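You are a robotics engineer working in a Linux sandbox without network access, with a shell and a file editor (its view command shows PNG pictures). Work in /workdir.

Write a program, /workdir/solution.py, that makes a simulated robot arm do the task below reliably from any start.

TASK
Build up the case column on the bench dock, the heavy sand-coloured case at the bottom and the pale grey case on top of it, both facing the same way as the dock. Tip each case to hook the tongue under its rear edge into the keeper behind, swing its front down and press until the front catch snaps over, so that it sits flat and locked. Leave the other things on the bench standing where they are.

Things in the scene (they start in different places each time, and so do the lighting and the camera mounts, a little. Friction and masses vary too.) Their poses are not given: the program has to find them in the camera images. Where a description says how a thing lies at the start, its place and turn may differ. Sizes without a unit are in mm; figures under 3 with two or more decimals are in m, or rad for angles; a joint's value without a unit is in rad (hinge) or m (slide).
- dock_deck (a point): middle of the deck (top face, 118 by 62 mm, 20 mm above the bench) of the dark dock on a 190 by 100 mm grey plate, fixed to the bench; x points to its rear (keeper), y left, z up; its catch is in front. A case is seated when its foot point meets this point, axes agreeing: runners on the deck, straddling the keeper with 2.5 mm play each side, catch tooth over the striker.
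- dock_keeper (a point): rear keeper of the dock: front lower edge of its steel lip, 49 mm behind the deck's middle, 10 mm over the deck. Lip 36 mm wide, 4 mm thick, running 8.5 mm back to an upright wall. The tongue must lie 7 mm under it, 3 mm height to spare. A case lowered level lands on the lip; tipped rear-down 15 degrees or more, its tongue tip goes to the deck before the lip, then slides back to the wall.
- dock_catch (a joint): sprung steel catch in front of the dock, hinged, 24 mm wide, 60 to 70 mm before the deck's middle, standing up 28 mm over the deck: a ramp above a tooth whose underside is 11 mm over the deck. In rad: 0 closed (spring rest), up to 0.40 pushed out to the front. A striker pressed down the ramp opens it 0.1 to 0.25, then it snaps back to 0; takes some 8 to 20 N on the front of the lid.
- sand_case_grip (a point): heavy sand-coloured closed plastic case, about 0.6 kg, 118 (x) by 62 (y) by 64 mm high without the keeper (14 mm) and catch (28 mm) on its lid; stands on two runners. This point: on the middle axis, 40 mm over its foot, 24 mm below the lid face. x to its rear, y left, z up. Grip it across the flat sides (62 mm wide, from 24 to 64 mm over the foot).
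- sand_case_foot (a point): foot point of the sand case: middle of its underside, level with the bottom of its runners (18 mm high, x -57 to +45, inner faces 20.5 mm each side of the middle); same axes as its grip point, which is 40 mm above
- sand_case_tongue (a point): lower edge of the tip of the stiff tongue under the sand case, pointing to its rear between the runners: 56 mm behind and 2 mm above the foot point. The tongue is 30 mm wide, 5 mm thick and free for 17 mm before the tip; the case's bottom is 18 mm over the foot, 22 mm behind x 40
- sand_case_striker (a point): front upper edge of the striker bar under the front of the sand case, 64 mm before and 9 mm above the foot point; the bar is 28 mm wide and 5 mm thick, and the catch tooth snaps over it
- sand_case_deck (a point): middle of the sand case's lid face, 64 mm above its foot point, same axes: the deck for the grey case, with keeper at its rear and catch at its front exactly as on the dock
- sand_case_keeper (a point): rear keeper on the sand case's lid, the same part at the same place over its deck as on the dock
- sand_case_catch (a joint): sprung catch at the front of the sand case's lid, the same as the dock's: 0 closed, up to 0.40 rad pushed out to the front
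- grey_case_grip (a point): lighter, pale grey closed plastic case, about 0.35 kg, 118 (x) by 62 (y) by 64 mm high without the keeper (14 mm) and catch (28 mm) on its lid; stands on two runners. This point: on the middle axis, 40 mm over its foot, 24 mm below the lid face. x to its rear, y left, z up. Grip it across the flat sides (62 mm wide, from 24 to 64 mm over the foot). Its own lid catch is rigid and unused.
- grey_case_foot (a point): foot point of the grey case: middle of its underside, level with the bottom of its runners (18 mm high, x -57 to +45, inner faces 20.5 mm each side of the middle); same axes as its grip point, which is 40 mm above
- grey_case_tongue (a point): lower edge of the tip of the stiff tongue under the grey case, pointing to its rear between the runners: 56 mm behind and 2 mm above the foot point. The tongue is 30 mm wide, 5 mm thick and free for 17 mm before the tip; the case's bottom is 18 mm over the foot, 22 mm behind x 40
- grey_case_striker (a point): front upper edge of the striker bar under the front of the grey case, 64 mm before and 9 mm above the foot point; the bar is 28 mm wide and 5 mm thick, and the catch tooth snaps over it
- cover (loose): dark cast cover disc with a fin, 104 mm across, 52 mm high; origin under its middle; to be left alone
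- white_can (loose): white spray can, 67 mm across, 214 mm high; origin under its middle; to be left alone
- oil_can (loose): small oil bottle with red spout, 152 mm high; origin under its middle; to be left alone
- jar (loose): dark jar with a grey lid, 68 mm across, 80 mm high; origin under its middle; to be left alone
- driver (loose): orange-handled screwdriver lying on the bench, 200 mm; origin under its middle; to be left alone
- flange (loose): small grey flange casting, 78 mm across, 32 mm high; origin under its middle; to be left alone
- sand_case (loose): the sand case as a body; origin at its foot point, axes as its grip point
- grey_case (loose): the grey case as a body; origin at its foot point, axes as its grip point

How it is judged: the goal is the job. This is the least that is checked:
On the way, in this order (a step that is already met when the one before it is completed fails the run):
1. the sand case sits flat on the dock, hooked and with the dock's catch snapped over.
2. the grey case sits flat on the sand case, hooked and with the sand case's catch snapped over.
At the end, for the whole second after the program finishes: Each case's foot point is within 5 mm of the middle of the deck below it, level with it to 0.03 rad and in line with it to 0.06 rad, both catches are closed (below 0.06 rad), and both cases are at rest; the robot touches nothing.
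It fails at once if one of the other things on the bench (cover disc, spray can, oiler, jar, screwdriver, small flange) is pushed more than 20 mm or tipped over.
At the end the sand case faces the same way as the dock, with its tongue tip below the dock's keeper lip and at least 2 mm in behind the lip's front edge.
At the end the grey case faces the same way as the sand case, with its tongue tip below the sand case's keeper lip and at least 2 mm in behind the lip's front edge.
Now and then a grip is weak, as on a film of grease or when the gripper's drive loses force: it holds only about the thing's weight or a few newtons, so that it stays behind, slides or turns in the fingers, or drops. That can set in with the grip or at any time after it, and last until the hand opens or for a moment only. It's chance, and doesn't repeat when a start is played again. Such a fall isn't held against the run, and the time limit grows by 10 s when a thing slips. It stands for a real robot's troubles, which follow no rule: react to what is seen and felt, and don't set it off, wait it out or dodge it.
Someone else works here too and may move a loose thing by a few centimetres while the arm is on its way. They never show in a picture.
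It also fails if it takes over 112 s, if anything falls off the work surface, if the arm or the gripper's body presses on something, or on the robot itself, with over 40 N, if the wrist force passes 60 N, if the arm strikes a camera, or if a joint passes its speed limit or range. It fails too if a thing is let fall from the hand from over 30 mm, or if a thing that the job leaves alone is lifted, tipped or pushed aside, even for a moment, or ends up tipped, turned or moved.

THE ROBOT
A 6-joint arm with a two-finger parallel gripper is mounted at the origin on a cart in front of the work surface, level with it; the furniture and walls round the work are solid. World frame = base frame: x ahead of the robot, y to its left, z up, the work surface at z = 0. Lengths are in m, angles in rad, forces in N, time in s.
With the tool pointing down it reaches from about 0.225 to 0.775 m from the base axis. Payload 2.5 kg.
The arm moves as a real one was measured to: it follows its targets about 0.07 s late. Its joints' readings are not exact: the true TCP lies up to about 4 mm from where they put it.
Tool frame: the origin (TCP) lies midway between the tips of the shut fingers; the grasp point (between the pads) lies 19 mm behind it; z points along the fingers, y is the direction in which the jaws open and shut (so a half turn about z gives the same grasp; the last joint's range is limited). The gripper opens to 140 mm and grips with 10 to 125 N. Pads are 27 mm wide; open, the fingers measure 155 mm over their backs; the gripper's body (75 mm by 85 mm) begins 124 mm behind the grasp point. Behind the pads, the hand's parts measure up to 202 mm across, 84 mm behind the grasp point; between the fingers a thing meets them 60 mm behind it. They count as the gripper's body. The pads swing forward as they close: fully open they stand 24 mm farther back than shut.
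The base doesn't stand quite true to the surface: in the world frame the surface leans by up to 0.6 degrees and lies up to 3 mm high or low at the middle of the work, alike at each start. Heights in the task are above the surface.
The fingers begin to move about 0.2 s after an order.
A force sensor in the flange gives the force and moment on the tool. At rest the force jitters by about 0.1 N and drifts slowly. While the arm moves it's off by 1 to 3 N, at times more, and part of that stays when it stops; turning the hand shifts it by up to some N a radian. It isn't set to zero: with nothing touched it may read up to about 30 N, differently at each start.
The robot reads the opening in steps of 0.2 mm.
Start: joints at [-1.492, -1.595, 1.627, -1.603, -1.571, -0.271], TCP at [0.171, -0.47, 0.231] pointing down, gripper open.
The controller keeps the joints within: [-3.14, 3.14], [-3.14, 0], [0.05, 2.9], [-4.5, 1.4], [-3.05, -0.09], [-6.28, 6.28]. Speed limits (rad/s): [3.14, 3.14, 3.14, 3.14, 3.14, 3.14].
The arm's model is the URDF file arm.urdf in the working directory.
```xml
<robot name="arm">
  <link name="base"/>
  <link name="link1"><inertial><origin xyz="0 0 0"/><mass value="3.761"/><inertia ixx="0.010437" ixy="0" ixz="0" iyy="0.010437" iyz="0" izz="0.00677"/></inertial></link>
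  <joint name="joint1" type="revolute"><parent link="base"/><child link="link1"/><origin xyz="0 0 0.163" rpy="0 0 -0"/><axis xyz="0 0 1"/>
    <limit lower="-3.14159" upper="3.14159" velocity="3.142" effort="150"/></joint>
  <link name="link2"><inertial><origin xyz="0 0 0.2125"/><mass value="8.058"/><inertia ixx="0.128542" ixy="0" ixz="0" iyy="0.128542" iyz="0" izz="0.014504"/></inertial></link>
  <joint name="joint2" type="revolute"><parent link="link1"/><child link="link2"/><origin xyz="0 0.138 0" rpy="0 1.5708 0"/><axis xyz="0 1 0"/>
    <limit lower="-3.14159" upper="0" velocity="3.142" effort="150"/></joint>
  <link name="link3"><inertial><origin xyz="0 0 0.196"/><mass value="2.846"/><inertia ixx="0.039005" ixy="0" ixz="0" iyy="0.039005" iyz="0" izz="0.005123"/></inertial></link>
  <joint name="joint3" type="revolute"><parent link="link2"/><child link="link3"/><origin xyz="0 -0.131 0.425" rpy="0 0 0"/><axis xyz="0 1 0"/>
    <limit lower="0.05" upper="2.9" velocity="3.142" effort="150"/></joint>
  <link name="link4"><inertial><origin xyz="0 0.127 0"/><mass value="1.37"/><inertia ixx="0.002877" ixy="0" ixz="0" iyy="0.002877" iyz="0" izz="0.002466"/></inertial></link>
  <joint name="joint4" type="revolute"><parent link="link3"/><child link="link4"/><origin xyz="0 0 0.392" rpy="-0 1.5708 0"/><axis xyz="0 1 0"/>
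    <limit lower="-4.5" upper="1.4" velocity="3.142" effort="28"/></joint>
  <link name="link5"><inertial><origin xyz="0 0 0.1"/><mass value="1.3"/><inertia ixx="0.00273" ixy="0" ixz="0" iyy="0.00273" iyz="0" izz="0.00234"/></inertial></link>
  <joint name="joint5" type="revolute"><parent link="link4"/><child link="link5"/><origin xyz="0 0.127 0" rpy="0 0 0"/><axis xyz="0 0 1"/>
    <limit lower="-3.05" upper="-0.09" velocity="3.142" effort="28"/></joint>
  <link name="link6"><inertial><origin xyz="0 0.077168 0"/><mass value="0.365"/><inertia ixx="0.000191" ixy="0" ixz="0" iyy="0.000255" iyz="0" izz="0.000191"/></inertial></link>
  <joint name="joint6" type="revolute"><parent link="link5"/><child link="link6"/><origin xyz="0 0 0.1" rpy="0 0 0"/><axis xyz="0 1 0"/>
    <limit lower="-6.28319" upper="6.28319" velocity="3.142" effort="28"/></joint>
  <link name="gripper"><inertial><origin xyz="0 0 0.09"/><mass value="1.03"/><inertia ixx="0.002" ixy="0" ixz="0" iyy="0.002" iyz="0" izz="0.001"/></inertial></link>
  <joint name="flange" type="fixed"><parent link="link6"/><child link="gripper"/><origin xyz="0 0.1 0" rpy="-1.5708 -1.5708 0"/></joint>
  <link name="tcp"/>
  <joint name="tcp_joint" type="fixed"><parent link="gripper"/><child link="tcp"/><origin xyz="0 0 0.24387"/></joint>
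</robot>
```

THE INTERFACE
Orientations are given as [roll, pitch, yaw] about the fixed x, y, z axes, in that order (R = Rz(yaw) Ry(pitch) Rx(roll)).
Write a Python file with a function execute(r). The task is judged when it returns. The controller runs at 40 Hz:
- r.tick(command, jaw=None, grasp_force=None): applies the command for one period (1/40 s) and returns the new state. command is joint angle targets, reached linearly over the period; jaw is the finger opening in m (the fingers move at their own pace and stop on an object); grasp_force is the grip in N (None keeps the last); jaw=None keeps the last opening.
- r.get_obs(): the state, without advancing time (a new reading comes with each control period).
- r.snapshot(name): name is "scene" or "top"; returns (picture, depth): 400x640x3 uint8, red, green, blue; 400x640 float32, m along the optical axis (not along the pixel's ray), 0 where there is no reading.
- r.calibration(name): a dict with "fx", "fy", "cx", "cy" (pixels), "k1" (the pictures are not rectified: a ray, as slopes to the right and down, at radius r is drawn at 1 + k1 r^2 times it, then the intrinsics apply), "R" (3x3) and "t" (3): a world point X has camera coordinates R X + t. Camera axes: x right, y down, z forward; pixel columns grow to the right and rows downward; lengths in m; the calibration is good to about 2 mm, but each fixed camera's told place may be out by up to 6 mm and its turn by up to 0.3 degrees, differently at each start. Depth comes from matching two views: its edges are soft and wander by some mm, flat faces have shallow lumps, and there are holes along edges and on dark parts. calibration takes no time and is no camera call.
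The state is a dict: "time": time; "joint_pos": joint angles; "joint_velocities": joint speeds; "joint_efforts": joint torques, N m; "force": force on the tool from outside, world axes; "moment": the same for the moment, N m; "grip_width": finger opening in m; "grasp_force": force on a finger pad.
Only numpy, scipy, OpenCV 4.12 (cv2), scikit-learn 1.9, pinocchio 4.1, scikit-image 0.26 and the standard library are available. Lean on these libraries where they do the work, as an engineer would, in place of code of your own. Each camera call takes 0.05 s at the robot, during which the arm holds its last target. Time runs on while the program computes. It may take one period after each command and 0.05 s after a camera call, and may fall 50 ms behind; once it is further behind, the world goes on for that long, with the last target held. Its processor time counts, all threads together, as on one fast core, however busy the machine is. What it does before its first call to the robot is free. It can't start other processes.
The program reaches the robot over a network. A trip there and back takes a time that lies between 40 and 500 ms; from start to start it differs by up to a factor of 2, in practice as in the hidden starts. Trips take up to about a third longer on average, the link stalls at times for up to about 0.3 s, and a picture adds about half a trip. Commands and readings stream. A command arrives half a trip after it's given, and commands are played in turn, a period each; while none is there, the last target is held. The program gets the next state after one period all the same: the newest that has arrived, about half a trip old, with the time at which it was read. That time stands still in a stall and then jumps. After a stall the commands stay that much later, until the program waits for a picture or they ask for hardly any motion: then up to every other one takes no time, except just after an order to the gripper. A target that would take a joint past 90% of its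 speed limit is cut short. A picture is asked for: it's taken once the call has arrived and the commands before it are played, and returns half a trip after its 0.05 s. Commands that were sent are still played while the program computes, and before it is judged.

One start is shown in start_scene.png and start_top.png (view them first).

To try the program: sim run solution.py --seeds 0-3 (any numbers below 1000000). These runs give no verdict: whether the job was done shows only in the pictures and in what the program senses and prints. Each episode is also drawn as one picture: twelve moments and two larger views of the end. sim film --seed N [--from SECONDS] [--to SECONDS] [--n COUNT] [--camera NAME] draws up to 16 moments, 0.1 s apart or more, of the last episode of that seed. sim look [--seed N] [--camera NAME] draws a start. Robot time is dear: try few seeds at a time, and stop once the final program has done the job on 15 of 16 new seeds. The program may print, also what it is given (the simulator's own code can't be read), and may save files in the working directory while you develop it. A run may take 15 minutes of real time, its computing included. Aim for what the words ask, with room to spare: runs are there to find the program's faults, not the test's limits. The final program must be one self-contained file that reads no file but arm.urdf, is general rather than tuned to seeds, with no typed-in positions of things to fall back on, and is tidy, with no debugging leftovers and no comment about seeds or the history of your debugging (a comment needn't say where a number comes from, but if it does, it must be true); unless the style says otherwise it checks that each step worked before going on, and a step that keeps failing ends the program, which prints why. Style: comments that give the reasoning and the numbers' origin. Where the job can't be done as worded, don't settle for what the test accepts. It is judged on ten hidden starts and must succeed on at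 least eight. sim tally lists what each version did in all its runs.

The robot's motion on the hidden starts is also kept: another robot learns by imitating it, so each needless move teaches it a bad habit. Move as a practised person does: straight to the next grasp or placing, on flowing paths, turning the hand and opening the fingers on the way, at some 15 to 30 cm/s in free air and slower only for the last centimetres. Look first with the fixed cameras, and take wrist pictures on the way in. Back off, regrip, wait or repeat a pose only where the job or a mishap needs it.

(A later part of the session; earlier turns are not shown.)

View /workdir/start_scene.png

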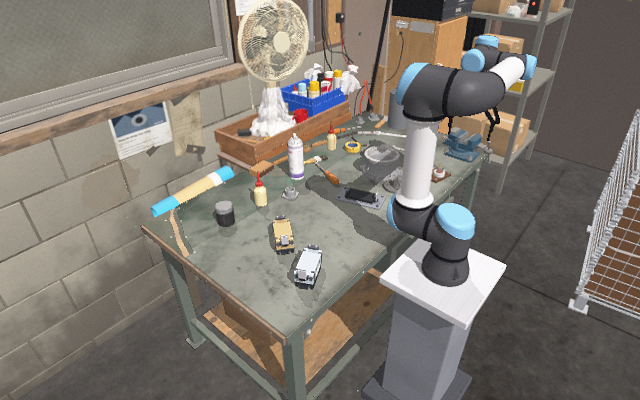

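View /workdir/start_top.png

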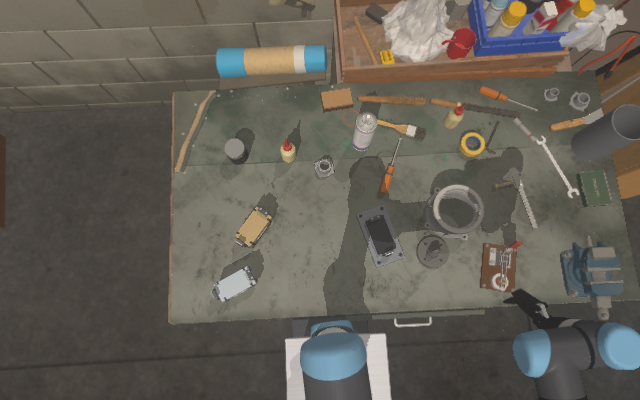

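```bash
cd /workdir; cat solution.py | head -460
```

```bash
cd /workdir; tail -n +461 solution.py | head -330
```

```bash
cd /workdir; tail -n +791 solution.py
```

```text
import cv2
import numpy as np
import pinocchio as pin
from scipy.optimize import approx_fprime, least_squares

cv2.setNumThreads(1)
MM = 1e-3


class Failure(Exception):
    """The job cannot be done; the message says why."""


class Mishap(Exception):
    """A step went wrong in a way that another try may mend."""


# ---------------------------------------------------------------- poses (4 x 4 matrices)

def pose(xyz=(0, 0, 0), rpy=(0, 0, 0)):
    T = np.eye(4)
    T[:3, :3] = pin.rpy.rpyToMatrix(*map(float, rpy))
    T[:3, 3] = xyz
    return T


def pose_from(v):
    """Pose from a shift and a rotation vector."""
    T = np.eye(4)
    T[:3, :3] = pin.exp3(np.asarray(v[3:], float))
    T[:3, 3] = v[:3]
    return T


def difference(A, B):
    """Shift and rotation vector of pose B, in the axes of pose A."""
    D = inv(A) @ B
    return np.r_[D[:3, 3], pin.log3(D[:3, :3])]


def apply(T, points):
    return np.asarray(points) @ T[:3, :3].T + T[:3, 3]


def yaw_of(T):
    return np.arctan2(T[1, 0], T[0, 0])


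def wrap(angle):
    return (angle + np.pi) % (2 * np.pi) - np.pi


inv = np.linalg.inv
HALF_TURN = pose(rpy=(0, 0, np.pi))


# ---------------------------------------------------------------- the parts, from the task's figures

HALF_LENGTH, HALF_WIDTH = 59 * MM, 31 * MM      # of a lid and of the dock's deck
CASE_HEIGHT = 64 * MM
DOCK_HEIGHT = 20 * MM

# Both shapes are fitted in their deck frame (middle of the top face, x to the rear).
# Boxes are (low corner, high corner); the first is the one that carries the deck.
KEEPER_BOX = [(49, -18, 0), (61, 18, 14)]
CATCH_BOX = [(-70, -12, -12), (-60, 12, 28)]
CASE_BOXES = MM * np.array([[(-59, -31, -46), (59, 31, 0)], KEEPER_BOX, CATCH_BOX,
                            [(-57, -29, -64), (45, 29, -46)]])
DOCK_BOXES = MM * np.array([[(-59, -31, -14), (59, 31, 0)], KEEPER_BOX, CATCH_BOX,
                            [(-95, -50, -20), (95, 50, -14)]])


def cast_rays(boxes, origin, rays):
    """First hit of each ray: distance (in ray lengths, inf for none), box and face axis."""
    steps = 1 / np.where(np.abs(rays) < 1e-9, 1e-9, rays)
    a = (boxes[:, None, 0] - origin) * steps
    b = (boxes[:, None, 1] - origin) * steps
    entry = np.minimum(a, b)
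    near, far = entry.max(2), np.maximum(a, b).min(2)
    near[near > far] = np.inf
    box, each = near.argmin(0), np.arange(len(rays))
    return near[box, each], box, entry[box, each].argmax(1)


def surface_distance(boxes, points):
    """Signed distance of each point from the union of the boxes."""
    d = np.abs(points - boxes.mean(1)[:, None]) - (boxes[:, 1] - boxes[:, 0])[:, None] / 2
    return (np.linalg.norm(np.maximum(d, 0), axis=2) + np.minimum(d.max(2), 0)).min(0)


# ---------------------------------------------------------------- cameras

class Camera:
    def __init__(self, calibration):
        c = calibration
        self.K = np.array([[c["fx"], 0, c["cx"]], [0, c["fy"], c["cy"]], [0, 0, 1]])
        self.k1 = c["k1"]
        to_camera = np.eye(4)
        to_camera[:3, :3], to_camera[:3, 3] = c["R"], c["t"]
        self.pose = inv(to_camera)
        slopes = cv2.initInverseRectificationMap(self.K, np.array([self.k1, 0, 0, 0]), None,
                                                 np.eye(3), (640, 400), cv2.CV_32FC1)
        self.rays = np.dstack([*slopes, np.ones((400, 640), np.float32)])

    def project(self, points):
        p = (points - self.pose[:3, 3]) @ self.pose[:3, :3]
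        slopes = p[..., :2] / p[..., 2:]
        slopes = slopes * (1 + self.k1 * (slopes ** 2).sum(-1, keepdims=True))
        return slopes * self.K.diagonal()[:2] + self.K[:2, 2]


class View:
    """One colour and depth picture."""

    def __init__(self, camera, picture, depth):
        self.camera, self.depth = camera, depth
        self.colour = picture.astype(np.float32)

    def points(self, frame, window=np.s_[:, :]):
        """The depth readings as points in the given frame (NaN where there is none)."""
        depth = np.where(self.depth[window] > 0, self.depth[window], np.nan)
        T = (inv(frame) @ self.camera.pose).astype(np.float32)
        return cv2.transform(self.camera.rays[window] * depth[..., None], T[:3])

    def window(self, deck, margin):
        """The rectangle of pixels round a case or dock at this pose."""
        half = np.array([0.075, 0.035, 0.05]) + margin
        corners = (np.indices((2, 2, 2)).reshape(3, -1).T * 2 - 1) * half - (0, 0, 0.02)
        uv = self.camera.project(apply(deck, corners))
        (u0, v0), (u1, v1) = np.clip([uv.min(0), uv.max(0) + 1], 0, (640, 400)).astype(int)
        return np.s_[min(v0, 398):max(v1, 2), min(u0, 638):max(u1, 2)]

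    def sample(self, uv):
        uv = uv.astype(np.float32)
        flat = uv.reshape(-1, uv.shape[-2], 2)
        colours = cv2.remap(self.colour, flat, None, cv2.INTER_LINEAR, borderMode=cv2.BORDER_REPLICATE)
        return colours.reshape(*uv.shape[:-1], 3)

    def render(self, boxes, deck, window):
        T = inv(deck) @ self.camera.pose
        rays = self.camera.rays[window]
        hits = cast_rays(boxes, T[:3, 3], rays.reshape(-1, 3) @ T[:3, :3].T)
        return [h.reshape(rays.shape[:2]) for h in hits]


def bench_plane(view):
    """Frame on the bench top as this camera sees it, at the middle of the arm's reach."""
    p = view.points(np.eye(4), np.s_[::2, ::2]).reshape(-1, 3)
    reach = np.hypot(p[:, 0], p[:, 1])
    p = p[(p[:, 0] > 0.25) & (reach < 0.8) & (np.abs(p[:, 1]) < 0.45) & (np.abs(p[:, 2]) < 0.025)]
    A = np.c_[p[:, 0] - 0.5, p[:, 1], np.ones(len(p))]
    flat = np.ones(len(p), bool)
    for tolerance in MM * np.array([10, 6, 4, 4, 4]):
        plane = np.linalg.lstsq(A[flat], p[flat, 2], rcond=None)[0]
        flat = np.abs(A @ plane - p[:, 2]) < tolerance
    return pose((0.5, 0, plane[2]), (plane[1], -plane[0], 0))


def has_colour(name, rgb):
    """Rough colour classes, loose enough for tinted light and for shadow."""
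    warmth = (rgb[..., 0] - rgb[..., 2]) / (rgb.max(-1) + 1)
    brightness = rgb.mean(-1)
    if name == "sand":
        return (warmth > 0.24) & (brightness > 40)
    if name == "grey":
        return (np.abs(warmth) < 0.24) & (brightness > 55)
    return brightness < 105


def boxes_of(name):
    return DOCK_BOXES if name == "dock" else CASE_BOXES


GRID = 5 * MM


def deck_templates():
    """For every 10 degrees of turn: +1 over a deck, -1 on a rim round it, as grid kernels."""
    u, v = GRID * np.mgrid[-16:17, -16:17]
    for yaw in np.radians(np.arange(0, 180, 10)):
        x, y = u * np.cos(yaw) + v * np.sin(yaw), v * np.cos(yaw) - u * np.sin(yaw)
        out = np.maximum(np.abs(x) - HALF_LENGTH, np.abs(y) - HALF_WIDTH)
        deck, rim = out < 0, (out > 4 * MM) & (out < 14 * MM)
        yield yaw, (0.7 * deck / deck.sum() - 0.3 * rim / rim.sum()).astype(np.float32)


TEMPLATES = list(deck_templates())


def search(name, views, bench, heights, centre, radius):
    """Best level placing of a deck near `centre`: (score up to 1, pose up to a half turn).

    Each cell of a level grid is looked up in the pictures: +1 if the right colour is seen at that
    very spot, -1 if something else is or the camera sees through it, 0 if it is hidden."""
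    middle = apply(inv(bench), centre)
    steps = np.arange(-radius, radius, GRID)
    x, y = np.meshgrid(middle[0] + steps, middle[1] + steps, indexing="ij")
    best = (-1, None)
    for height in heights:
        cells = apply(bench, np.dstack([x, y, np.full_like(x, height)]))
        votes = np.zeros((len(views), *x.shape), np.float32)
        for view, vote in zip(views, votes):
            uv = view.camera.project(cells).astype(np.float32)
            depth = cv2.remap(view.depth, uv, None, cv2.INTER_NEAREST)
            rise = 1 - depth / apply(inv(view.camera.pose), cells)[..., 2]
            rise *= view.camera.pose[2, 3] - height
            vote[:] = np.where((rise > -0.01) & has_colour(name, view.sample(uv)), 1, -1)
            vote[(depth == 0) | (rise > 0.012)] = 0
        votes = votes.sum(0) / np.maximum(np.abs(votes).sum(0), 1)
        for yaw, template in TEMPLATES:
            score = cv2.filter2D(votes, -1, template, borderType=cv2.BORDER_CONSTANT)
            i = np.unravel_index(score.argmax(), score.shape)
            if score[i] > best[0]:
                best = (score[i], bench @ pose((x[i], y[i], height), (0, 0, yaw)))
    return best


def outline(name, eye):
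    """Short pieces of the edges seen from `eye`, as (start, end, a direction out of the face)."""
    pieces = []

    def add(start, end, out, count):
        ends = np.linspace(start, end, count + 1)
        pieces.extend((a, b, out) for a, b in zip(ends, ends[1:]))

    for s in (-1, 1):
        side_seen = s * eye[1] > HALF_WIDTH
        if name == "dock":
            # Its walls are as dark as its deck, so a wall that faces the camera ends at its foot.
            z = -14 if side_seen else 0
            add((-54, 31 * s, z), (54, 31 * s, z), (0, s, 0), 8)
            add((-90, 49.5 * s, -14), (90, 49.5 * s, -14), (0, s, 0), 8)
            add((94.5 * s, -45, -14), (94.5 * s, 45, -14), (s, 0, 0), 6)
            continue
        # Measured in the pictures: the lid's face ends 0.7 mm inside its stated size, dark straps
        # cross it 42 to 48 mm from the middle, and the walls' colour ends 40 mm under it.
        add((-39, 30.3 * s, 0), (39, 30.3 * s, 0), (0, s, 0), 6)
        add((-58.3, 2 * s, 0), (-58.3, 18 * s, 0), (-1, 0, 0), 1)
        for t in (-1, 1):
            add((50 * t, 30.3 * s, 0), (57 * t, 30.3 * s, 0), (0, s, 0), 1)
            add((58.3 * t, 21 * s, 0), (58.3 * t, 29 * s, 0), (t, 0, 0), 1)
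            for x, out in ((42 * t, t), (48 * t, -t)):
                add((x, 23 * s, 0), (x, 30 * s, 0), (out, 0, 0), 1)
                if side_seen:
                    add((x, 31 * s, -4), (x, 31 * s, -36), (out, 0, 0), 2)
            if side_seen:
                add((28 * t, 31 * s, -40), (40 * t, 31 * s, -40), (0, 0, -1), 1)
                add((50 * t, 31 * s, -40), (57 * t, 31 * s, -40), (0, 0, -1), 1)
            # An upright corner shows against the background if just one of its walls is seen.
            if side_seen != (t * eye[0] > HALF_LENGTH):
                out = (t, 0, 0) if side_seen else (0, s, 0)
                add((59 * t, 31 * s, -4), (59 * t, 31 * s, -36), out, 2)
    return MM * np.array(pieces, float)


def find_edges(view, name, deck, reach):
    """Colour steps within `reach` pixels of the modelled edges.

    Each piece is judged by its own colours, as the arm's shadow falls across the cases. Returns
    the pieces' middles (deck frame), their normals in the picture and, for up to four steps each,
    the distance along the normal and the strength (0 to 1)."""
    eye = (inv(deck) @ view.camera.pose)[:3, 3]
    start, end, out = outline(name, eye).transpose(1, 0, 2)
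    middle = (start + end) / 2
    along = view.camera.project(apply(deck, np.linspace(start, end, 5, axis=1)))
    centre, tangent = along[:, 2], along[:, -1] - along[:, 0]
    length = np.linalg.norm(tangent, axis=1)
    normal = np.c_[-tangent[:, 1], tangent[:, 0]] / length[:, None]
    # How far a step of 1 mm out of the face moves in the picture: little if it is seen edge-on.
    outward = ((view.camera.project(apply(deck, middle + out)) - centre) * normal).sum(1)
    normal *= np.sign(outward)[:, None]

    u, v = np.clip(centre, 0, (639, 399)).round().astype(int).T
    expected = apply(inv(view.camera.pose) @ deck, middle)[:, 2]
    usable = (length > 1.2) & (np.abs(outward) > 0.1)
    usable &= (view.depth[v, u] == 0) | (view.depth[v, u] > expected - 0.02)
    usable &= cast_rays(boxes_of(name)[:3], eye, middle - eye)[0] > 0.997

    # A step is blurred over about 2 pixels: it lies where the change over that span is half done.
    step, span = 0.25, 8
    offsets = np.arange(-reach - 1.25, reach + 1.3, step)
    profile = view.sample(along[:, :, None] + offsets[:, None] * normal[:, None, None]).mean(1)
    inner, change = profile[:, :-span], profile[:, span:] - profile[:, :-span]
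    size = np.linalg.norm(change, axis=2)
    peak = (size[:, 1:-1] >= size[:, :-2]) & (size[:, 1:-1] > size[:, 2:]) & (size[:, 1:-1] > 20)
    if name != "dock":
        peak &= has_colour(name, inner[:, 1:-1])
    piece, k = np.nonzero(peak & usable[:, None])
    k = k + 1
    ramp = profile[piece[:, None], k[:, None] + np.arange(span + 1)] - inner[piece, k][:, None]
    done = np.clip(np.einsum("nsc,nc->ns", ramp, change[piece, k]) / size[piece, k][:, None] ** 2, 0, 1)
    place, strength = np.zeros_like(size), np.zeros_like(size)
    place[piece, k] = offsets[k + span] - step * (done.sum(1) - 0.5)
    strength[piece, k] = np.sqrt(np.minimum(size[piece, k] / 80, 1))
    if name != "dock":
        # Leaving a case, the colour nearly always gets less warm (sand) or darker (grey).
        strength[change @ ((1, 0, -1) if name == "sand" else (1, 1, 1)) > 0] *= 0.4
    kept = np.unique(piece)
    best = kept[:, None], np.argsort(-strength[kept], axis=1)[:, :4]
    distance = (centre[kept] * normal[kept]).sum(1)
    return middle[kept], normal[kept], distance[:, None] + place[best], strength[best]


def surface_points(view, name, deck, margin):
    """World points of the thing's colour that lie within `margin` of its modelled body."""
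    window = view.window(deck, margin)
    p = view.points(deck, window)
    keep = has_colour(name, view.colour[window])
    # Readings along a colour edge are smeared between near and far.
    keep = cv2.erode(keep.astype(np.uint8), np.ones((3, 3))).astype(bool) & np.isfinite(p[..., 0])
    p = p[keep]
    p = p[np.abs(surface_distance(boxes_of(name)[:1], p)) < margin]
    return apply(deck, p[::1 + len(p) // 250])


SCATTER = np.random.default_rng(0).standard_normal((2500, 6))


def fit(name, views, guess, sigma):
    """Refine a deck pose, given a guess and its uncertainty (shift and turn in its own axes).

    Depth, whose lumps are some 2 mm high, draws the model in; edges in the colour pictures, good
    to a fraction of a pixel, then fix it. Returns the pose and the number of edge pieces that
    agree with it in each view."""
    body, sigma = boxes_of(name)[:1], np.asarray(sigma)

    def at(x):
        return guess @ pose_from(x * sigma)

    def depth_errors(x):
        # A lump spans some 30 readings, so together they count as about one.
        distance = surface_distance(body, apply(inv(at(x)), cloud))
        return np.r_[x, 0.5 * np.tanh(distance / (5 * MM))]

    def edge_places(x):
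        T = at(x)
        return np.concatenate([(v.camera.project(apply(T, e[0])) * e[1]).sum(1) for v, e in zip(views, edges)])

    def solve(errors, x):
        return least_squares(errors, x, lambda x: approx_fprime(x, errors, 1e-3), method="lm", xtol=3e-3, max_nfev=12)

    x = np.zeros(6)
    for margin in (0.02, 0.01):
        cloud = np.vstack([surface_points(v, name, at(x), margin) for v in views])
        rough = solve(depth_errors, x)
        x = rough.x

    for reach in (3.0, 1.5):
        edges = [find_edges(v, name, at(x), reach) for v in views]
        seen, strength = (np.vstack([e[i] for e in edges]) for i in (2, 3))
        if len(seen) < 3:
            return at(x), np.zeros(len(views), int)
        if reach == 3.0:
            # Seams and shadows run alongside the true edges: of all the poses that depth allows,
            # start from the one that explains the most steps.
            spread = np.linalg.cholesky(inv(np.eye(6) + (rough.jac.T @ rough.jac - np.eye(6)) / 6))
            trials = SCATTER @ spread.T
            places = edge_places(x) + trials @ approx_fprime(x, edge_places, 1e-3).T
            support = (strength / (1 + ((places[..., None] - seen) / 0.5) ** 2)).max(2).sum(1)
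            x = x + trials[np.argmax(support - 0.2 * (SCATTER ** 2).sum(1))]
        for _ in range(2):
            support = strength / (1 + ((edge_places(x)[:, None] - seen) / 0.7) ** 2) ** 2
            target, weight = seen[np.arange(len(seen)), support.argmax(1)], np.sqrt(support.max(1)) / 0.35
            x = solve(lambda x: np.r_[depth_errors(x), weight * (edge_places(x) - target)], x).x
    agrees = np.abs(edge_places(x) - target) < 0.6
    source = np.repeat(np.arange(len(views)), [len(e[0]) for e in edges])
    return at(x), np.bincount(source[agrees], minlength=len(views))


def best_fit(name, views, guesses, sigma, head_start=0):
    """Fit from several guesses and keep the pose with the most edges in its favour, less the
    pixels at which a camera sees right through it. Returns it with its number of edges."""
    results = []
    for guess in guesses:
        deck, agree = fit(name, views, guess, sigma)
        through = 0
        for view in views:
            window = view.window(deck, 0)
            through += (view.depth[window] > view.render(CASE_BOXES[:1], deck, window)[0] + 0.012).sum()
        # An edge piece is worth about 8 pixels.
        results.append((agree.sum() - through / 8 + (0 if results else head_start), deck, agree.sum()))
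    return max(results, key=lambda result: result[0])[1:]


def rear_evidence(name, view, deck):
    """Positive if keeper and catch are seen where this pose has them, negative if swapped.

    The pixels vote at which the two ways round differ: by their depth, and by whether they show
    bare deck. Colour counts for less, as a long shadow can pass for steel."""
    window = view.window(deck, 0)
    colour, depth = view.colour[window], view.depth[window]
    models = [view.render(boxes_of(name), T, window) for T in (deck, deck @ HALF_TURN)]
    this, other = (np.minimum(model[0], 9) for model in models)
    nearer, gap = np.minimum(this, other), np.abs(this - other)
    in_sight = depth > nearer - 0.03
    filled = (depth < nearer + np.minimum(gap, 0.05) / 2) - 0.5
    total = (filled * np.sign(other - this))[in_sight & (gap > 0.015)].sum()

    this, other = (np.isfinite(hit) & (box == 0) & (axis == 2) & in_sight for hit, box, axis in models)
    if (this & other).sum() > 30:
        bare = np.median(colour[this & other], axis=0)
        unlike = (np.linalg.norm(colour - bare, axis=2) > 0.2 * np.linalg.norm(bare)) - 0.5
        total += 0.4 * (unlike[other & ~this].sum() - unlike[this & ~other].sum())
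    return total


def lid_share(name, views, deck):
    """Of the lid's pixels that nothing hides, the share with the right colour and depth."""
    good = total = 0
    for view in views:
        window = view.window(deck, 0)
        expected, box, axis = view.render(CASE_BOXES, deck, window)
        behind = view.depth[window] - expected
        lid = (box == 0) & (axis == 2) & (behind > -0.015)
        good += (lid & (behind < 0.015) & has_colour(name, view.colour[window])).sum()
        total += lid.sum()
    return good / max(total, 1)


RESTING = (0.01, 0.01, 1e-4, 1e-4, 1e-4, 0.1)
FREE = (0.01, 0.01, 0.01, 0.1, 0.1, 0.1)


def fit_held(name, views, expected):
    """Pose of a held case and its number of edges. The pads fix its roll and yaw; lengthwise, the
    errors at picking up and over the deck add up to 20 mm, which takes three starts."""
    guesses = [expected @ pose((x, 0, 0)) for x in (0, -14 * MM, 14 * MM)]
    deck, agree = best_fit(name, views, guesses, (8 * MM, 8 * MM, 5 * MM, 0.004, 0.08, 0.004))
    change = difference(expected, deck)
    if abs(change[4]) < 0.045:
        # A turn within the pictures' noise: the angle at which it was picked up is more exact.
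        deck = fit(name, views, expected @ pose(change[:3]), (3 * MM, 3 * MM, 3 * MM, 0.004, 0.005, 0.004))[0]
    return deck, agree


def laid_flat(deck, bench, height):
    """The pose put level at the given height over the bench."""
    T = inv(bench) @ deck
    return bench @ pose((T[0, 3], T[1, 3], height), (0, 0, yaw_of(T)))


def standing_things(view, bench):
    """Points, 10 mm apart, that fill the space under all that stands on the bench."""
    p = view.points(bench).reshape(-1, 3)
    world = apply(bench, p)
    p = p[(p[:, 2] > 0.012) & (p[:, 2] < 0.3) & (world[:, 0] > 0.28) & (world[:, 0] < 0.9)]
    cells, index = np.unique(np.round(p[:, :2] / 0.01) @ (1, 1j), return_inverse=True)
    tops = np.zeros(len(cells))
    np.maximum.at(tops, index, p[:, 2])
    # Depth smears away thin tips such as the oiler's spout, so tall things count as taller.
    tops[tops > 0.1] += 0.04
    z = tops[:, None] - np.arange(0, 0.34, 0.02)
    column = np.nonzero(z > 0.01)[0]
    return apply(bench, np.c_[cells.real[column] * 0.01, cells.imag[column] * 0.01, z[z > 0.01]])


def box_points(boxes):
    """Points at most 13 mm apart that fill the boxes."""
    grids = [np.meshgrid(*[np.linspace(a, b, int((b - a) / 0.013) + 2) for a, b in box.T]) for box in boxes]
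    return np.vstack([np.reshape(grid, (3, -1)).T for grid in grids])
```

```text


CASE_POINTS = box_points(CASE_BOXES)


# ---------------------------------------------------------------- paths

PERIOD = 1 / 40
CRUISE, ACCELERATION = 0.28, 0.6                # m/s and m/s^2 in free air
TURN_LENGTH = 0.19                              # m that a radian of turn counts as: 1.5 rad/s at cruise
DOWN = pose(rpy=(np.pi, 0, 0))


def coordinates(tool):
    """x, y, z, roll, pitch, yaw, with roll and pitch 0 when the tool points straight down."""
    return np.r_[tool[:3, 3], pin.rpy.matrixToRpy((tool @ DOWN)[:3, :3])]


def tool_at(c):
    return pose(c[:3], c[3:]) @ DOWN


def raised(T, height):
    return pose((0, 0, height)) @ T


def blend(waypoints, overlap, speed=CRUISE):
    """Coordinates for each period along straight legs. Each leg begins before the last has ended,
    by the share `overlap` of the shorter one, which rounds the corners and leaves no stops."""
    legs, end, last = [], 0, 0
    for leg in np.diff(waypoints, axis=0):
        length = max(np.linalg.norm(leg[:3]), TURN_LENGTH * np.linalg.norm(leg[3:]))
        if length < 1e-4:
            continue
        ramp = max(0.25, min(speed / ACCELERATION, np.sqrt(length / ACCELERATION)))
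        duration = max(ramp, length / speed) + ramp
        count = int(duration / PERIOD) + 2
        t = (np.arange(count) + 0.5) / count * duration
        rate = 1 - np.cos(np.pi * np.minimum(np.minimum(t, duration - t) / ramp, 1))
        begin = end - int(overlap * min(count, last))
        legs.append((begin, np.outer(rate / rate.sum(), leg)))
        end, last = begin + count, count
    steps = np.zeros((end + 1, 6))
    for begin, leg in legs:
        steps[begin + 1:begin + 1 + len(leg)] += leg
    return waypoints[0] + steps.cumsum(0)


def hand_boxes(opening):
    """Fingers, their links and the gripper's body in the tool frame, from the task's figures."""
    inner = opening / 2 / MM
    return MM * np.array([[(-14, inner, -70), (14, inner + 9, -3)],
                          [(-14, -inner - 9, -70), (14, -inner, -3)],
                          [(-20, -inner - 42, -143), (20, inner + 42, -79)],
                          [(-43, -43, -260), (43, 43, -143)]])


def clearance(tool, obstacles, opening, held=None):
    """Distance of the hand, and of the case held in it at pose `held`, from the obstacle points."""
    p = apply(inv(tool), obstacles)
    p = p[(np.abs(p[:, :2]).max(1) < 0.13) & (p[:, 2] < 0.07)]
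    distance = surface_distance(hand_boxes(opening), p).min(initial=0.05)
    if held is not None:
        distance = surface_distance(CASE_BOXES, apply(inv(held), p)).min(initial=distance)
    return distance


# ---------------------------------------------------------------- the arm

class Arm:
    def __init__(self, robot):
        self.robot = robot
        self.model = pin.buildModelFromUrdf("arm.urdf")
        self.data, self.tcp = self.model.createData(), self.model.getFrameId("tcp")
        self.state = robot.get_obs()
        self.joints = np.array(self.state["joint_pos"])
        self.target = self.forward(self.joints)
        self.opening = self.state["grip_width"]
        self.order = {}
        self.forces = [self.state["force"]]

    def forward(self, joints):
        pin.forwardKinematics(self.model, self.data, joints)
        return pin.updateFramePlacement(self.model, self.data, self.tcp).homogeneous

    def measured(self):
        return self.forward(np.array(self.state["joint_pos"]))

    def force(self):
        return np.mean(self.forces[-2:], axis=0)

    def set_jaw(self, opening, force=None):
        """Goes out with the next command."""
        self.order = {"jaw": opening, "grasp_force": force}

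    def send(self, tool):
        joints = self.joints
        for _ in range(10):
            error = difference(self.forward(joints), tool)
            if np.abs(error).max() < 1e-6:
                break
            joints = joints + np.linalg.solve(pin.computeFrameJacobian(self.model, self.data, joints, self.tcp), error)
        if np.abs(error).max() > 1e-4 or np.abs(joints - self.joints).max() > 2.8 * PERIOD:
            raise Failure("the path leaves the arm's reach")
        self.joints, self.target = joints, tool
        self.state = self.robot.tick(joints, **self.order)
        self.order = {}
        self.forces.append(self.state["force"])

    def wait(self, done, limit):
        """Hold still until `done()`; False if that takes over `limit` seconds."""
        for _ in range(int(limit / PERIOD)):
            if done():
                return True
            self.send(self.target)
        return False

    def settle(self):
        """Hold still until the readings, which come late, have caught up with the last move."""
        self.wait(lambda: np.abs(self.state["joint_velocities"]).max() < 0.01
                  and np.linalg.norm((self.measured() - self.target)[:3, 3]) < 1.5 * MM, 1.2)

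    def follow(self, path, check=None):
        """Run along the path. If `check` raises a mishap, brake along it and pass the mishap on."""
        for i, c in enumerate(path[1:], 1):
            self.send(tool_at(c))
            try:
                if check:
                    check()
            except Mishap:
                for k in i + np.linspace(0.9, 0.1, 9).cumsum():
                    self.send(tool_at([np.interp(k, np.arange(len(path)), axis) for axis in path.T]))
                raise

    def move(self, *tools, overlap=0.6, speed=CRUISE, check=None):
        """Short move through the given poses."""
        waypoints = np.array([coordinates(T) for T in (self.target, *tools)])
        waypoints[:, 5] = np.unwrap(waypoints[:, 5])
        self.follow(blend(waypoints, overlap, speed), check)

    def turn_to(self, tool):
        """The turn about the vertical to reach this pose, and the last joint's angle after it: the
        way round that turns hand and wrist least while keeping that joint in its range."""
        here, there = self.target[:2, 3], tool[:2, 3]
        swing = np.arctan2(there[1], there[0]) - np.arctan2(here[1], here[0])
        turns = wrap(yaw_of(tool) - yaw_of(self.target)) + 2 * np.pi * np.arange(-1, 2)
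        wrist = self.joints[5] + swing - turns
        best = np.argmin(np.abs(turns) + np.abs(swing - turns) + 100 * (np.abs(wrist) > 5.9))
        return turns[best], wrist[best]

    def route(self, tool, obstacles, held=None, rise=0.0, drop=0.0):
        """The lowest, roundest path to `tool` that keeps 25 mm from the obstacles (less near ends
        that are themselves closer), rising at least `rise` and coming down at least `drop`."""
        start, goal = coordinates(self.target), coordinates(tool)
        goal[5] = start[5] + self.turn_to(tool)[0]
        opening = self.opening if held is None else 2 * HALF_WIDTH
        ends = [0.8 * clearance(T, obstacles, opening, held) for T in (self.target, tool)]
        for extra in np.arange(0, 0.26, 0.02):
            level = min(start[2] + rise, goal[2] + drop) + extra
            up, over = start.copy(), goal.copy()
            up[2], over[2] = max(start[2] + rise, level), max(goal[2] + drop, level)
            for overlap in (0.85, 0.5):
                path = keep_off_base(blend(np.array([start, up, over, goal]), overlap))
                samples = path[::4]
                allowed = [end + 0.25 * np.linalg.norm(samples[:, :2] - c[:2], axis=1)
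                           for end, c in zip(ends, (start, goal))]
                allowed = np.minimum(np.minimum(*allowed), 0.025) - 0.002
                if all(clearance(tool_at(c), obstacles, opening, held) > a for c, a in zip(samples, allowed)):
                    return path
        raise Failure("there is no clear path")


def keep_off_base(path):
    """Bow a path outwards where it would pass within 0.36 m of the base, close to the arm itself."""
    chord = path[-1, :2] - path[0, :2]
    if np.linalg.norm(chord) < 0.2:
        return path
    reach = np.linalg.norm(path[:, :2], axis=1)
    bow = max(0, min(0.36, reach[0], reach[-1]) - reach.min())
    share = (path[:, :2] - path[0, :2]) @ chord / (chord @ chord)
    path[:, :2] *= (1 + 4 * bow * share * (1 - share) / reach)[:, None]
    return path


# ---------------------------------------------------------------- hooking a case on

TIP = MM * np.array([56, 0, 2 - 64])            # the tongue's tip in the case's deck frame
TILT = np.radians(19)                           # 15 degrees are needed; the rest is margin
# Before the slide the tip is 9 mm ahead of the lip. The look is taken high enough for a case that
# has sagged in the fingers to clear the keeper.
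ENTRY_X, LOOK_Z = 40 * MM, 40 * MM
WALL_X = 56 * MM                                # 57.5 mm, less the lean of the 5 mm thick tip
HEEL_X = 45 * MM                                # the runners' rear corner, on which a case swings down
FIRM, LIGHT = 80, 20                            # N; a light grip carries a case, but lets it yield


def tipped(x, z, tilt):
    """Pose over its deck of a case tipped rear-down, with the tongue's tip at x and its lowest
    point at z. Below 10 degrees that is the runners' rear corner, 11 mm before and 2 mm under it."""
    lift = max(0, 2 * MM * np.cos(tilt) - 11 * MM * np.sin(tilt))
    return pose((x, 0, z + lift), (0, tilt, 0)) @ pose(-TIP)


class Hooking:
    """The moves by feel. They work in the deck's upright middle plane, in three coordinates: the
    x and z of `tipped`, and the tilt as the length of the arc that the hand comes down."""
    X, Z, ARC = range(3)

    def __init__(self, arm, deck, held, x, z, tilt):
        self.arm, self.deck, self.held = arm, deck, held
        self.radius = HEEL_X - apply(inv(held), (0, 0, -19 * MM))[0]
        self.zero = np.mean(arm.forces[-4:], axis=0)
        self.spot = np.array([x, z, tilt * self.radius])
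        # The load makes the joints sag a little behind their targets.
        self.sag = self.spot_of(arm.measured()) - self.spot_of(arm.target)
        # What the look revealed is taken out on the way down.
        self.error = difference(self.tool(self.spot), arm.target)
        self.ticks = 0
        self.floor, self.wall = 0, x            # z at the deck and x at the keeper's wall, once felt

    def tool(self, spot):
        return self.deck @ tipped(spot[0], spot[1], spot[2] / self.radius) @ inv(self.held)

    def spot_of(self, tool):
        case = inv(self.deck) @ tool @ self.held
        tip, tilt = apply(case, TIP), np.arctan2(case[0, 2], case[2, 2])
        return np.array([tip[0], tip[2] - apply(tipped(0, 0, tilt), TIP)[2], tilt * self.radius])

    def reached(self):
        return self.spot_of(self.arm.measured()) - self.sag

    def force(self):
        return (self.arm.force() - self.zero) @ self.deck[:3, :3]

    def resisted(self, axis, sign):
        """True once a push of 3.5 N has come on; a slow drift of the sensor does not count."""
        sudden = (self.arm.force() - np.median(self.arm.forces[-20:-5], axis=0)) @ self.deck[:3, axis]
        return sign * self.force()[axis] > 3.5 and sign * sudden > 2

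    def feel(self, axis, goal, free, fast, slow, lead, felt):
        """Advance along one coordinate until `felt()`, easing the others to `goal`. Returns the
        coordinate at which it was felt, or None if the goal was reached first.

        Up to `free` no contact is expected. Beyond it the command never runs more than `lead`
        ahead of the last reading, which bounds the force however late the link is."""
        sign, speed, idle = np.sign(goal[axis] - self.spot[axis]), 0, 0
        while not felt():
            here = sign * self.spot[axis]
            room = max(sign * self.reached()[axis], sign * free) + lead - here
            room = min(room, sign * goal[axis] - here)
            braking = np.sqrt(slow ** 2 + 5 * fast * max(0, sign * free - here))
            wanted = min(fast, braking, max(0, room) / 0.06)
            speed = min(wanted, speed + 5 * fast * PERIOD)
            idle = idle + 1 if speed < 0.5 * MM else 0
            if idle > 1 / PERIOD:
                return None
            step = np.clip(0.3 * (goal - self.spot), -0.4 * MM, 0.4 * MM)
            step[axis] = sign * speed * PERIOD
            self.spot += step
            self.ticks += 1
            left = (1 + np.cos(np.pi * min(1, self.ticks * PERIOD / 0.5))) / 2
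            self.arm.send(self.tool(self.spot) @ pose_from(left * self.error))
        return self.reached()[axis]

    def touch_down(self, doubt):
        """Come down until contact, which is expected within `doubt` of z = 0."""
        goal = self.spot * (1, 0, 1) - (0, doubt + 3.5 * MM, 0)
        z = self.feel(self.Z, goal, doubt, 0.08, 5 * MM, 2.2 * MM, lambda: self.resisted(2, 1))
        if z is None:
            raise Mishap("nothing was felt where it should have touched down")
        if z > doubt + 2.5 * MM:
            raise Mishap("something was in the way")
        self.floor = z + 0.2 * MM

    def slide_in(self):
        """Skim back under the lip until the wall is felt."""
        goal = np.array([WALL_X + 5 * MM, self.floor + 0.6 * MM, self.spot[self.ARC]])
        x = self.feel(self.X, goal, WALL_X - 3 * MM, 0.03, 7 * MM, 2.8 * MM,
                      lambda: self.reached()[self.X] > ENTRY_X + 3 * MM and self.resisted(0, -1))
        if x is not None and x < WALL_X - 3.5 * MM:
            raise Mishap("the tongue stopped short of the keeper's wall")
        # A wall that is not felt means that the case gave way in the fingers, already hooked.
        self.wall = WALL_X if x is None else x - 0.6 * MM

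    def swing_down(self):
        """Swing the front down and press it home; True if it was felt to get there.

        The catch's ramp resists most at about 5 degrees and then lets the striker by. The tooth
        snaps over at about 1 degree, so a new, firm rise of force near level is the deck itself."""
        least, home = np.inf, False

        def stopped():
            nonlocal least, home
            press, tilt = self.force()[2], self.reached()[self.ARC] / self.radius
            if tilt < np.radians(3.5):
                least = min(least, press)
            home = tilt < np.radians(2) and press > max(least + 7, 9)
            return home or (press > 30 and tilt < TILT - 0.03)

        goal = np.array([self.wall, self.floor + 0.2 * MM, np.radians(-5) * self.radius])
        self.feel(self.ARC, goal, np.radians(7) * self.radius, 14 * MM, 4.5 * MM, 2.0 * MM, stopped)
        return home

    def stand(self):
        """Come straight down, slowly for the last 30 mm, until more than the weight is borne."""
        goal = self.spot * (1, 0, 1) - (0, 6 * MM, 0)
        self.feel(self.Z, goal, 0.03, 0.08, 10 * MM, 2.8 * MM, lambda: self.force()[2] > 9)


# ---------------------------------------------------------------- the job

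# The TCP is 19 mm beyond the grasp point, which goes to the grip point 24 mm under the lid.
GRASP = pose((0, 0, -43 * MM)) @ DOWN
HOVER = 0.09                                    # over the grasp: the fingertips clear the lid's catch
OPEN = 0.09                                     # to let go: 14 mm clear of each wall
BELOW = {"sand": "dock", "grey": "sand"}
TRIES = 5
WELL_SEEN = 16                                  # edge pieces; a clear view gives 30 to 40


class Job:
    def __init__(self, robot):
        self.robot = robot
        self.cameras = {name: Camera(robot.calibration(name)) for name in ("top", "scene")}
        self.arm = Arm(robot)
        self.decks = {}                         # where the dock's deck and the lids are believed to be
        self.seen = {}
        self.held = None                        # pose of the held case in the tool frame

    # ------------------------------------------------------------ seeing
```

```text

    def look(self, *names):
        """Pictures from the fixed cameras; those already taken from this arm pose are used again."""
        names = names or tuple(self.cameras)
        for name in names:
            if name not in self.seen or np.abs(self.seen[name][0] - self.arm.target).max() > 1e-4:
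                self.seen[name] = self.arm.target, View(self.cameras[name], *self.robot.snapshot(name))
        return [self.seen[name][1] for name in names]

    def survey(self):
        """Find dock and cases, and bring the two cameras into agreement, each giving way by half:
        in height and tilt by the bench top, along the bench by the three things."""
        views = self.look()
        planes = [bench_plane(view) for view in views]
        self.bench = planes[0] @ pose_from(difference(*planes) / 2)
        for view, plane in zip(views, planes):
            view.camera.pose = self.bench @ inv(plane) @ view.camera.pose
        pairs = []
        for name, height in (("dock", DOCK_HEIGHT), ("sand", CASE_HEIGHT), ("grey", CASE_HEIGHT)):
            score, deck = search(name, views[:1], self.bench, [height], self.bench[:3, 3], 0.55)
            if score < 0.45:
                raise Failure(f"the {name} {'' if name == 'dock' else 'case '}is not to be seen")
            # Until they are aligned, each camera has a pose of its own for the thing.
            deck = fit(name, views[:1], deck, RESTING)[0]
            other, agree = fit(name, views[1:], deck, RESTING)
            if rear_evidence(name, views[0], deck) + rear_evidence(name, views[1], other) < 0:
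                deck = fit(name, views[:1], deck @ HALF_TURN, RESTING)[0]
                other, agree = fit(name, views[1:], other @ HALF_TURN, RESTING)
            self.decks[name] = deck
            pairs.append((deck[:3, 3], other[:3, 3], agree[0]))

        top, scene, agree = map(np.array, zip(*pairs))
        weight = np.minimum(agree / 25, 1)[:, None] ** 2 * [[2], [1], [1]]

        def mismatch(x):
            moved = apply(self.bench @ pose((x[0], x[1], 0), (0, 0, x[2])) @ inv(self.bench), scene)
            return np.r_[(weight * (moved - top) / MM).ravel(), x / (0.01, 0.01, 0.005)]

        x = least_squares(mismatch, np.zeros(3), loss="soft_l1", x_scale=MM).x
        half = self.bench @ pose((x[0] / 2, x[1] / 2, 0), (0, 0, x[2] / 2)) @ inv(self.bench)
        views[0].camera.pose = inv(half) @ views[0].camera.pose
        views[1].camera.pose = half @ views[1].camera.pose
        self.decks = {name: inv(half) @ deck for name, deck in self.decks.items()}

        self.things = standing_things(views[0], self.bench)
        for name in BELOW:
            local = apply(inv(self.decks[name]), self.things)
            self.things = self.things[(np.abs(local[:, :2]) > (0.095, 0.055)).any(1)]

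    def obstacles(self, but=None):
        return np.vstack([self.things] + [apply(self.decks[n], CASE_POINTS) for n in BELOW if n != but])

    def on_bench(self, deck):
        return abs((inv(self.bench) @ deck)[2, 3] - CASE_HEIGHT) < 5 * MM

    def candidates(self, name, views, heights, radius):
        """Rough poses of the case, searched for round where it was believed to be and facing
        about the same way. The search is least sure lengthwise."""
        believed = self.decks[name]
        deck = search(name, views, self.bench, heights, believed[:3, 3], radius)[1]
        if abs(wrap(yaw_of(deck) - yaw_of(believed))) > np.pi / 2:
            deck = deck @ HALF_TURN
        return [deck @ pose((x, 0, 0)) for x in (0, -12 * MM, 12 * MM)]

    def locate(self, name, radius):
        """Pose of a case that may stand or lean on anything up to the column's height, facing
        either way, and whether it was seen well enough to be sure of it."""
        views = self.look()
        heights = np.arange(CASE_HEIGHT, 0.17, 0.013)
        deck, _ = best_fit(name, views, self.candidates(name, views, heights, radius), FREE)
        evidence = sum(rear_evidence(name, view, deck) for view in views)
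        if evidence < 0:
            deck = deck @ HALF_TURN
        if self.on_bench(deck):
            deck, agree = fit(name, views, laid_flat(deck, self.bench, CASE_HEIGHT), RESTING)
        else:
            deck, agree = fit(name, views, deck, FREE)
        # A clear view from either camera gives evidence of about 15 to 60.
        # An upright case shows 0.9 of its lid, one on its side only half as much.
        return deck, agree.sum() >= WELL_SEEN and abs(evidence) > 10 and lid_share(name, views, deck) > 0.72

    def find_again(self, name):
        """Find a case that may have come to rest anywhere, moving the arm aside if it hides it."""
        deck, sure = self.locate(name, 0.2)
        if not sure:
            aside = coordinates(self.arm.target)
            side = np.arctan2(*self.decks[name][1::-1, 3]) - 0.7
            aside[:5] = 0.42 * np.cos(side), 0.42 * np.sin(side), 0.26, 0, 0
            self.travel(tool_at(aside), rise=0.05)
            deck, sure = self.locate(name, 0.4)
        if not sure:
            raise Failure(f"the {name} case is not to be seen standing upright")
        self.decks[name] = deck

    def check_place(self, name):
        """From over the case, see whether someone has moved it while the arm was on its way."""
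        views = self.look("scene")
        guesses = [self.decks[name], *self.candidates(name, views, [CASE_HEIGHT], 0.17)]
        deck, agree = best_fit(name, views, guesses, RESTING, head_start=3)
        if agree < WELL_SEEN:
            self.find_again(name)
            self.hover(name)
        elif np.abs(difference(self.decks[name], deck) / (1, 1, 1, 10, 10, 10)).max() > 4 * MM:
            print(f"the {name} case has been moved")
            self.decks[name] = deck

    def seat(self, name):
        return self.decks[BELOW[name]] @ pose((0, 0, CASE_HEIGHT))

    def posture(self, name):
        """How the case is believed to lie: "seated", "hooked" (its front still up) or "loose".

        Flat at this height and this near its seat, it can only be between keeper and catch."""
        x, y, z, roll, pitch, yaw = np.abs(difference(self.seat(name), self.decks[name]))
        if x < 7 * MM and y < 10 * MM and z < 6 * MM and pitch < 0.04 and yaw < 0.12:
            return "seated"
        tip = apply(inv(self.decks[BELOW[name]]) @ self.decks[name], TIP)
        in_line = y < 4.5 * MM and yaw < 0.05 and roll < 0.06
        return "hooked" if in_line and abs(tip[0] - WALL_X) < 6 * MM and tip[2] < 8 * MM else "loose"

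    def inspect(self, name, pressed):
        """Look at a case that was left on its deck. What was felt counts if the arm hides it."""
        # Seated, stuck at the catch's tooth, or resting on its ramp: whichever fits clearly best.
        guesses = [self.decks[BELOW[name]] @ tipped(TIP[0], 0, tilt) for tilt in (0, 0.07, 0.14)]
        sigma = (2 * MM, 2 * MM, 3 * MM, 0.005, 0.025, 0.015)
        self.decks[name], agree = best_fit(name, self.look(), guesses, sigma, head_start=3 * pressed)
        if agree < WELL_SEEN and pressed:
            self.decks[name] = self.seat(name)
        elif agree < WELL_SEEN or self.posture(name) == "loose":
            self.find_again(name)

    # ------------------------------------------------------------ the hand

    def travel(self, tool, **options):
        if np.abs(tool - self.arm.target).max() > 1e-4:
            self.arm.follow(self.arm.route(tool, self.obstacles(), **options))

    def open_hand(self, opening=OPEN):
        arm = self.arm
        arm.opening = opening
        arm.set_jaw(opening, FIRM)
        if not arm.wait(lambda: arm.state["grip_width"] > 0.068, 3):
            raise Failure("the gripper does not open")
        self.held = None

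    def between_fingers(self):
        return abs(self.arm.state["grip_width"] - 2 * HALF_WIDTH) < 4 * MM

    def firm(self):
        return self.between_fingers() and self.arm.state["grasp_force"] > 0.75 * FIRM

    def check_grip(self):
        if not self.firm():
            raise Mishap("the grip has gone weak" if self.between_fingers() else "the case has left the hand")

    def choose_grasp(self, name):
        """Tool pose and opening: the hand's way round that turns the wrist least on the way there
        and back, in the middle of the case unless a neighbour leaves too little room."""
        deck, arm = self.decks[name], self.arm
        carry = wrap(yaw_of(self.seat(name)) - yaw_of(deck))

        def effort(grasp):
            turn, wrist = arm.turn_to(deck @ grasp)
            return abs(turn) + abs(wrist - arm.joints[5]) + 10 * (abs(wrist - carry) > 5.3)

        grasp = min((GRASP, GRASP @ HALF_TURN), key=effort)
        obstacles = self.obstacles(but=name)

        def room(option):
            x, opening = option
            outside = clearance(deck @ pose((x, 0, 0)) @ grasp, obstacles, opening)
            return min(opening / 2 - HALF_WIDTH, outside) - 0.3 * abs(x)

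        # 110 mm leaves 24 mm beside each wall, twice what cameras and arm together can be out.
        x, opening = max([(x, w) for x in (0, -0.018, 0.018) for w in (0.11, 0.1, 0.09)], key=room)
        return deck @ pose((x, 0, 0)) @ grasp, opening

    def hover(self, name):
        """Go over the case, setting the fingers on the way."""
        tool, opening = self.choose_grasp(name)
        self.arm.opening = opening
        self.arm.set_jaw(opening)
        self.travel(tool @ pose((0, 0, -HOVER)))

    def pick(self, name):
        arm = self.arm
        self.hover(name)
        if self.on_bench(self.decks[name]):
            self.check_place(name)
        tool, arm.opening = self.choose_grasp(name)
        arm.set_jaw(arm.opening)
        arm.move(tool @ pose((0, 0, -HOVER)), tool, overlap=0.5, speed=0.2)
        self.held = inv(tool) @ self.decks[name]
        arm.set_jaw(0, FIRM)
        if not arm.wait(self.firm, 2):
            self.open_hand(arm.opening)
            raise Mishap("the fingers found no firm grip")

    def back_out(self, name):
        """Undo the hooking with a light grip: front up, tongue out from under the lip, lift."""
        arm, deck = self.arm, self.decks[BELOW[name]]
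        case = inv(deck) @ arm.target @ self.held
        tip = apply(case, TIP)
        tilted = pose(tip + (0, 0, MM), (0, TILT, yaw_of(case))) @ pose(-TIP)
        out = pose((min(0, ENTRY_X - tip[0]), 0, 0)) @ tilted
        arm.set_jaw(0, LIGHT)
        arm.move(*[deck @ T @ inv(self.held) for T in (tilted, out, raised(out, LOOK_Z))], overlap=0.2, speed=0.06)
        arm.set_jaw(0, FIRM)
        arm.wait(self.firm, 1)
        arm.settle()

    def near_keeper(self, name):
        tip = apply(inv(self.decks[BELOW[name]]) @ self.arm.target @ self.held, TIP)
        return bool(np.all(np.abs(tip - (0.05, 0, 0)) < (0.02, 0.035, 0.02)))

    def free_place(self, name):
        """The nearest place on the bench for the held case: where it stood, if it is still there."""
        here = laid_flat(self.arm.target @ self.held, self.bench, CASE_HEIGHT)
        if self.on_bench(self.decks[name]) and np.linalg.norm((here - self.decks[name])[:3, 3]) < 0.04:
            return self.decks[name]
        obstacles = self.obstacles(but=name)
        shifts = 0.025 * (np.indices((25, 25)).reshape(2, -1).T - 12)
        for shift in shifts[np.argsort(np.linalg.norm(shifts, axis=1))]:
            deck = laid_flat(pose((*shift, 0)) @ here, self.bench, CASE_HEIGHT)
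            x, y = deck[:2, 3]
            within = x > 0.35 and abs(y) < 0.38 and np.hypot(x, y) < 0.7
            if within and clearance(deck @ inv(self.held), obstacles, OPEN, self.held) > 0.03:
                return deck
        raise Failure("there is no free place to set the case down")

    def set_down(self, name):
        """Stand a badly held case on the bench, by feel, as it may hang 30 mm low in the fingers."""
        arm, deck = self.arm, self.free_place(name)
        tool = deck @ inv(self.held)

        def still_there():
            if not self.between_fingers():
                raise Mishap("the case has left the hand")

        height = 0.04
        if np.linalg.norm((tool - arm.target)[:2, 3]) < 0.04:
            height = np.clip((arm.target - tool)[2, 3], 0, height)
            arm.move(raised(tool, height), speed=0.1, check=still_there)
        else:
            arm.follow(arm.route(raised(tool, height), self.obstacles(but=name), self.held), still_there)
        arm.settle()
        still_there()
        Hooking(arm, deck @ pose((0, 0, -CASE_HEIGHT)), self.held, TIP[0], height, 0).stand()

    def let_go(self, name):
        """After a mishap: leave the case where it can stand, and rise clear of it."""
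        arm = self.arm
        if self.held is not None:
            arm.settle()
            try:
                if self.between_fingers() and self.near_keeper(name):
                    self.back_out(name)
                if self.between_fingers():
                    self.set_down(name)
            except Mishap as mishap:
                print(f"{name} case: {mishap}")
            self.decks[name] = arm.target @ self.held
            self.open_hand()
        # The fingertips go 50 mm over the lid of whatever the case could be standing on.
        over_seat = np.linalg.norm((arm.target - self.seat(name))[:2, 3]) < 0.13
        lid = self.seat(name)[2, 3] + 0.02 if over_seat else CASE_HEIGHT
        arm.move(raised(arm.target, max(0, lid + 0.05 - arm.target[2, 3])))

    def withdraw(self):
        """Lift the hand off the case and take it to the right, out of both cameras' way."""
        lifted = raised(self.arm.target, max(0, self.seat("grey")[2, 3] + 0.06 - self.arm.target[2, 3]))
        self.arm.move(lifted, pose((-0.03, -0.13, 0.01)) @ lifted, overlap=0.55)

    # ------------------------------------------------------------ the steps

    def place(self, name):
        """Carry the held case to its deck, hook it on, press it home and let go of it. True if the
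        case was felt to go home."""
        arm, deck = self.arm, self.decks[BELOW[name]]
        if self.near_keeper(name):
            self.back_out(name)
        tool = deck @ tipped(ENTRY_X, LOOK_Z, TILT) @ inv(self.held)
        arm.follow(arm.route(tool, self.obstacles(but=name), self.held, rise=0.045), self.check_grip)

        # Cameras and arm disagree by up to 10 mm, and there are 2.5 mm of play. Seeing the case in
        # the same cameras as the deck, and right over it, cancels those errors.
        views = self.look()
        arm.send(arm.target)
        self.check_grip()
        expected = arm.target @ self.held
        case, agree = fit_held(name, views, expected)
        _, _, sunk, _, turned, _ = difference(expected, case)
        if agree < WELL_SEEN or abs(turned) > 0.08 or abs(sunk) > 12 * MM:
            raise Mishap("the case has shifted in the fingers")
        self.held = inv(arm.target) @ case

        hooking = Hooking(arm, deck, self.held, ENTRY_X, LOOK_Z, TILT)
        hooking.touch_down(2.5 * MM)
        hooking.slide_in()
        pressed = hooking.swing_down()
        self.decks[name] = self.seat(name)
        self.open_hand()
        return pressed

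    def press_front(self, name):
        """Press a hooked case home with the shut fingertips, just behind its lid's catch. They
        follow the swing: going straight down, their friction would hold the lid back."""
        arm, deck = self.arm, self.decks[BELOW[name]]
        tilt = max(0, difference(self.seat(name), self.decks[name])[4])
        above = deck @ tipped(TIP[0], LOOK_Z, tilt)
        tools = [above @ pose((-0.03, 0, 0)) @ DOWN @ turn for turn in (np.eye(4), HALF_TURN)]
        tool = min(tools, key=lambda T: abs(arm.turn_to(T)[0]))
        arm.opening = 0
        arm.set_jaw(0, FIRM)
        self.travel(tool)
        if not arm.wait(lambda: arm.state["grip_width"] < 0.01, 2):
            raise Failure("the gripper does not close")
        arm.settle()
        hooking = Hooking(arm, deck, inv(tool) @ above, TIP[0], LOOK_Z, tilt)
        hooking.touch_down(9 * MM)
        return hooking.swing_down()

    def install(self, name, following):
        for _ in range(TRIES):
            try:
                if self.posture(name) == "loose":
                    self.pick(name)
                    pressed = self.place(name)
                else:
                    pressed = self.press_front(name)
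                if pressed and following:
                    # One look from over the next case serves for both.
                    self.hover(following)
                else:
                    self.withdraw()
                self.inspect(name, pressed)
                if pressed and self.posture(name) == "seated":
                    self.decks[name] = laid_flat(self.decks[name], self.decks[BELOW[name]], CASE_HEIGHT)
                    print(f"the {name} case is seated and locked")
                    return
                print(f"the {name} case is not locked yet")
            except Mishap as mishap:
                print(f"{name} case: {mishap}")
                self.let_go(name)
                self.find_again(name)
        raise Failure(f"the {name} case could not be seated in {TRIES} tries")


def execute(r):
    job = Job(r)
    try:
        job.survey()
        job.install("sand", following="grey")
        job.install("grey", following=None)
    except Failure as failure:
        print(f"stopped: {failure}")
```

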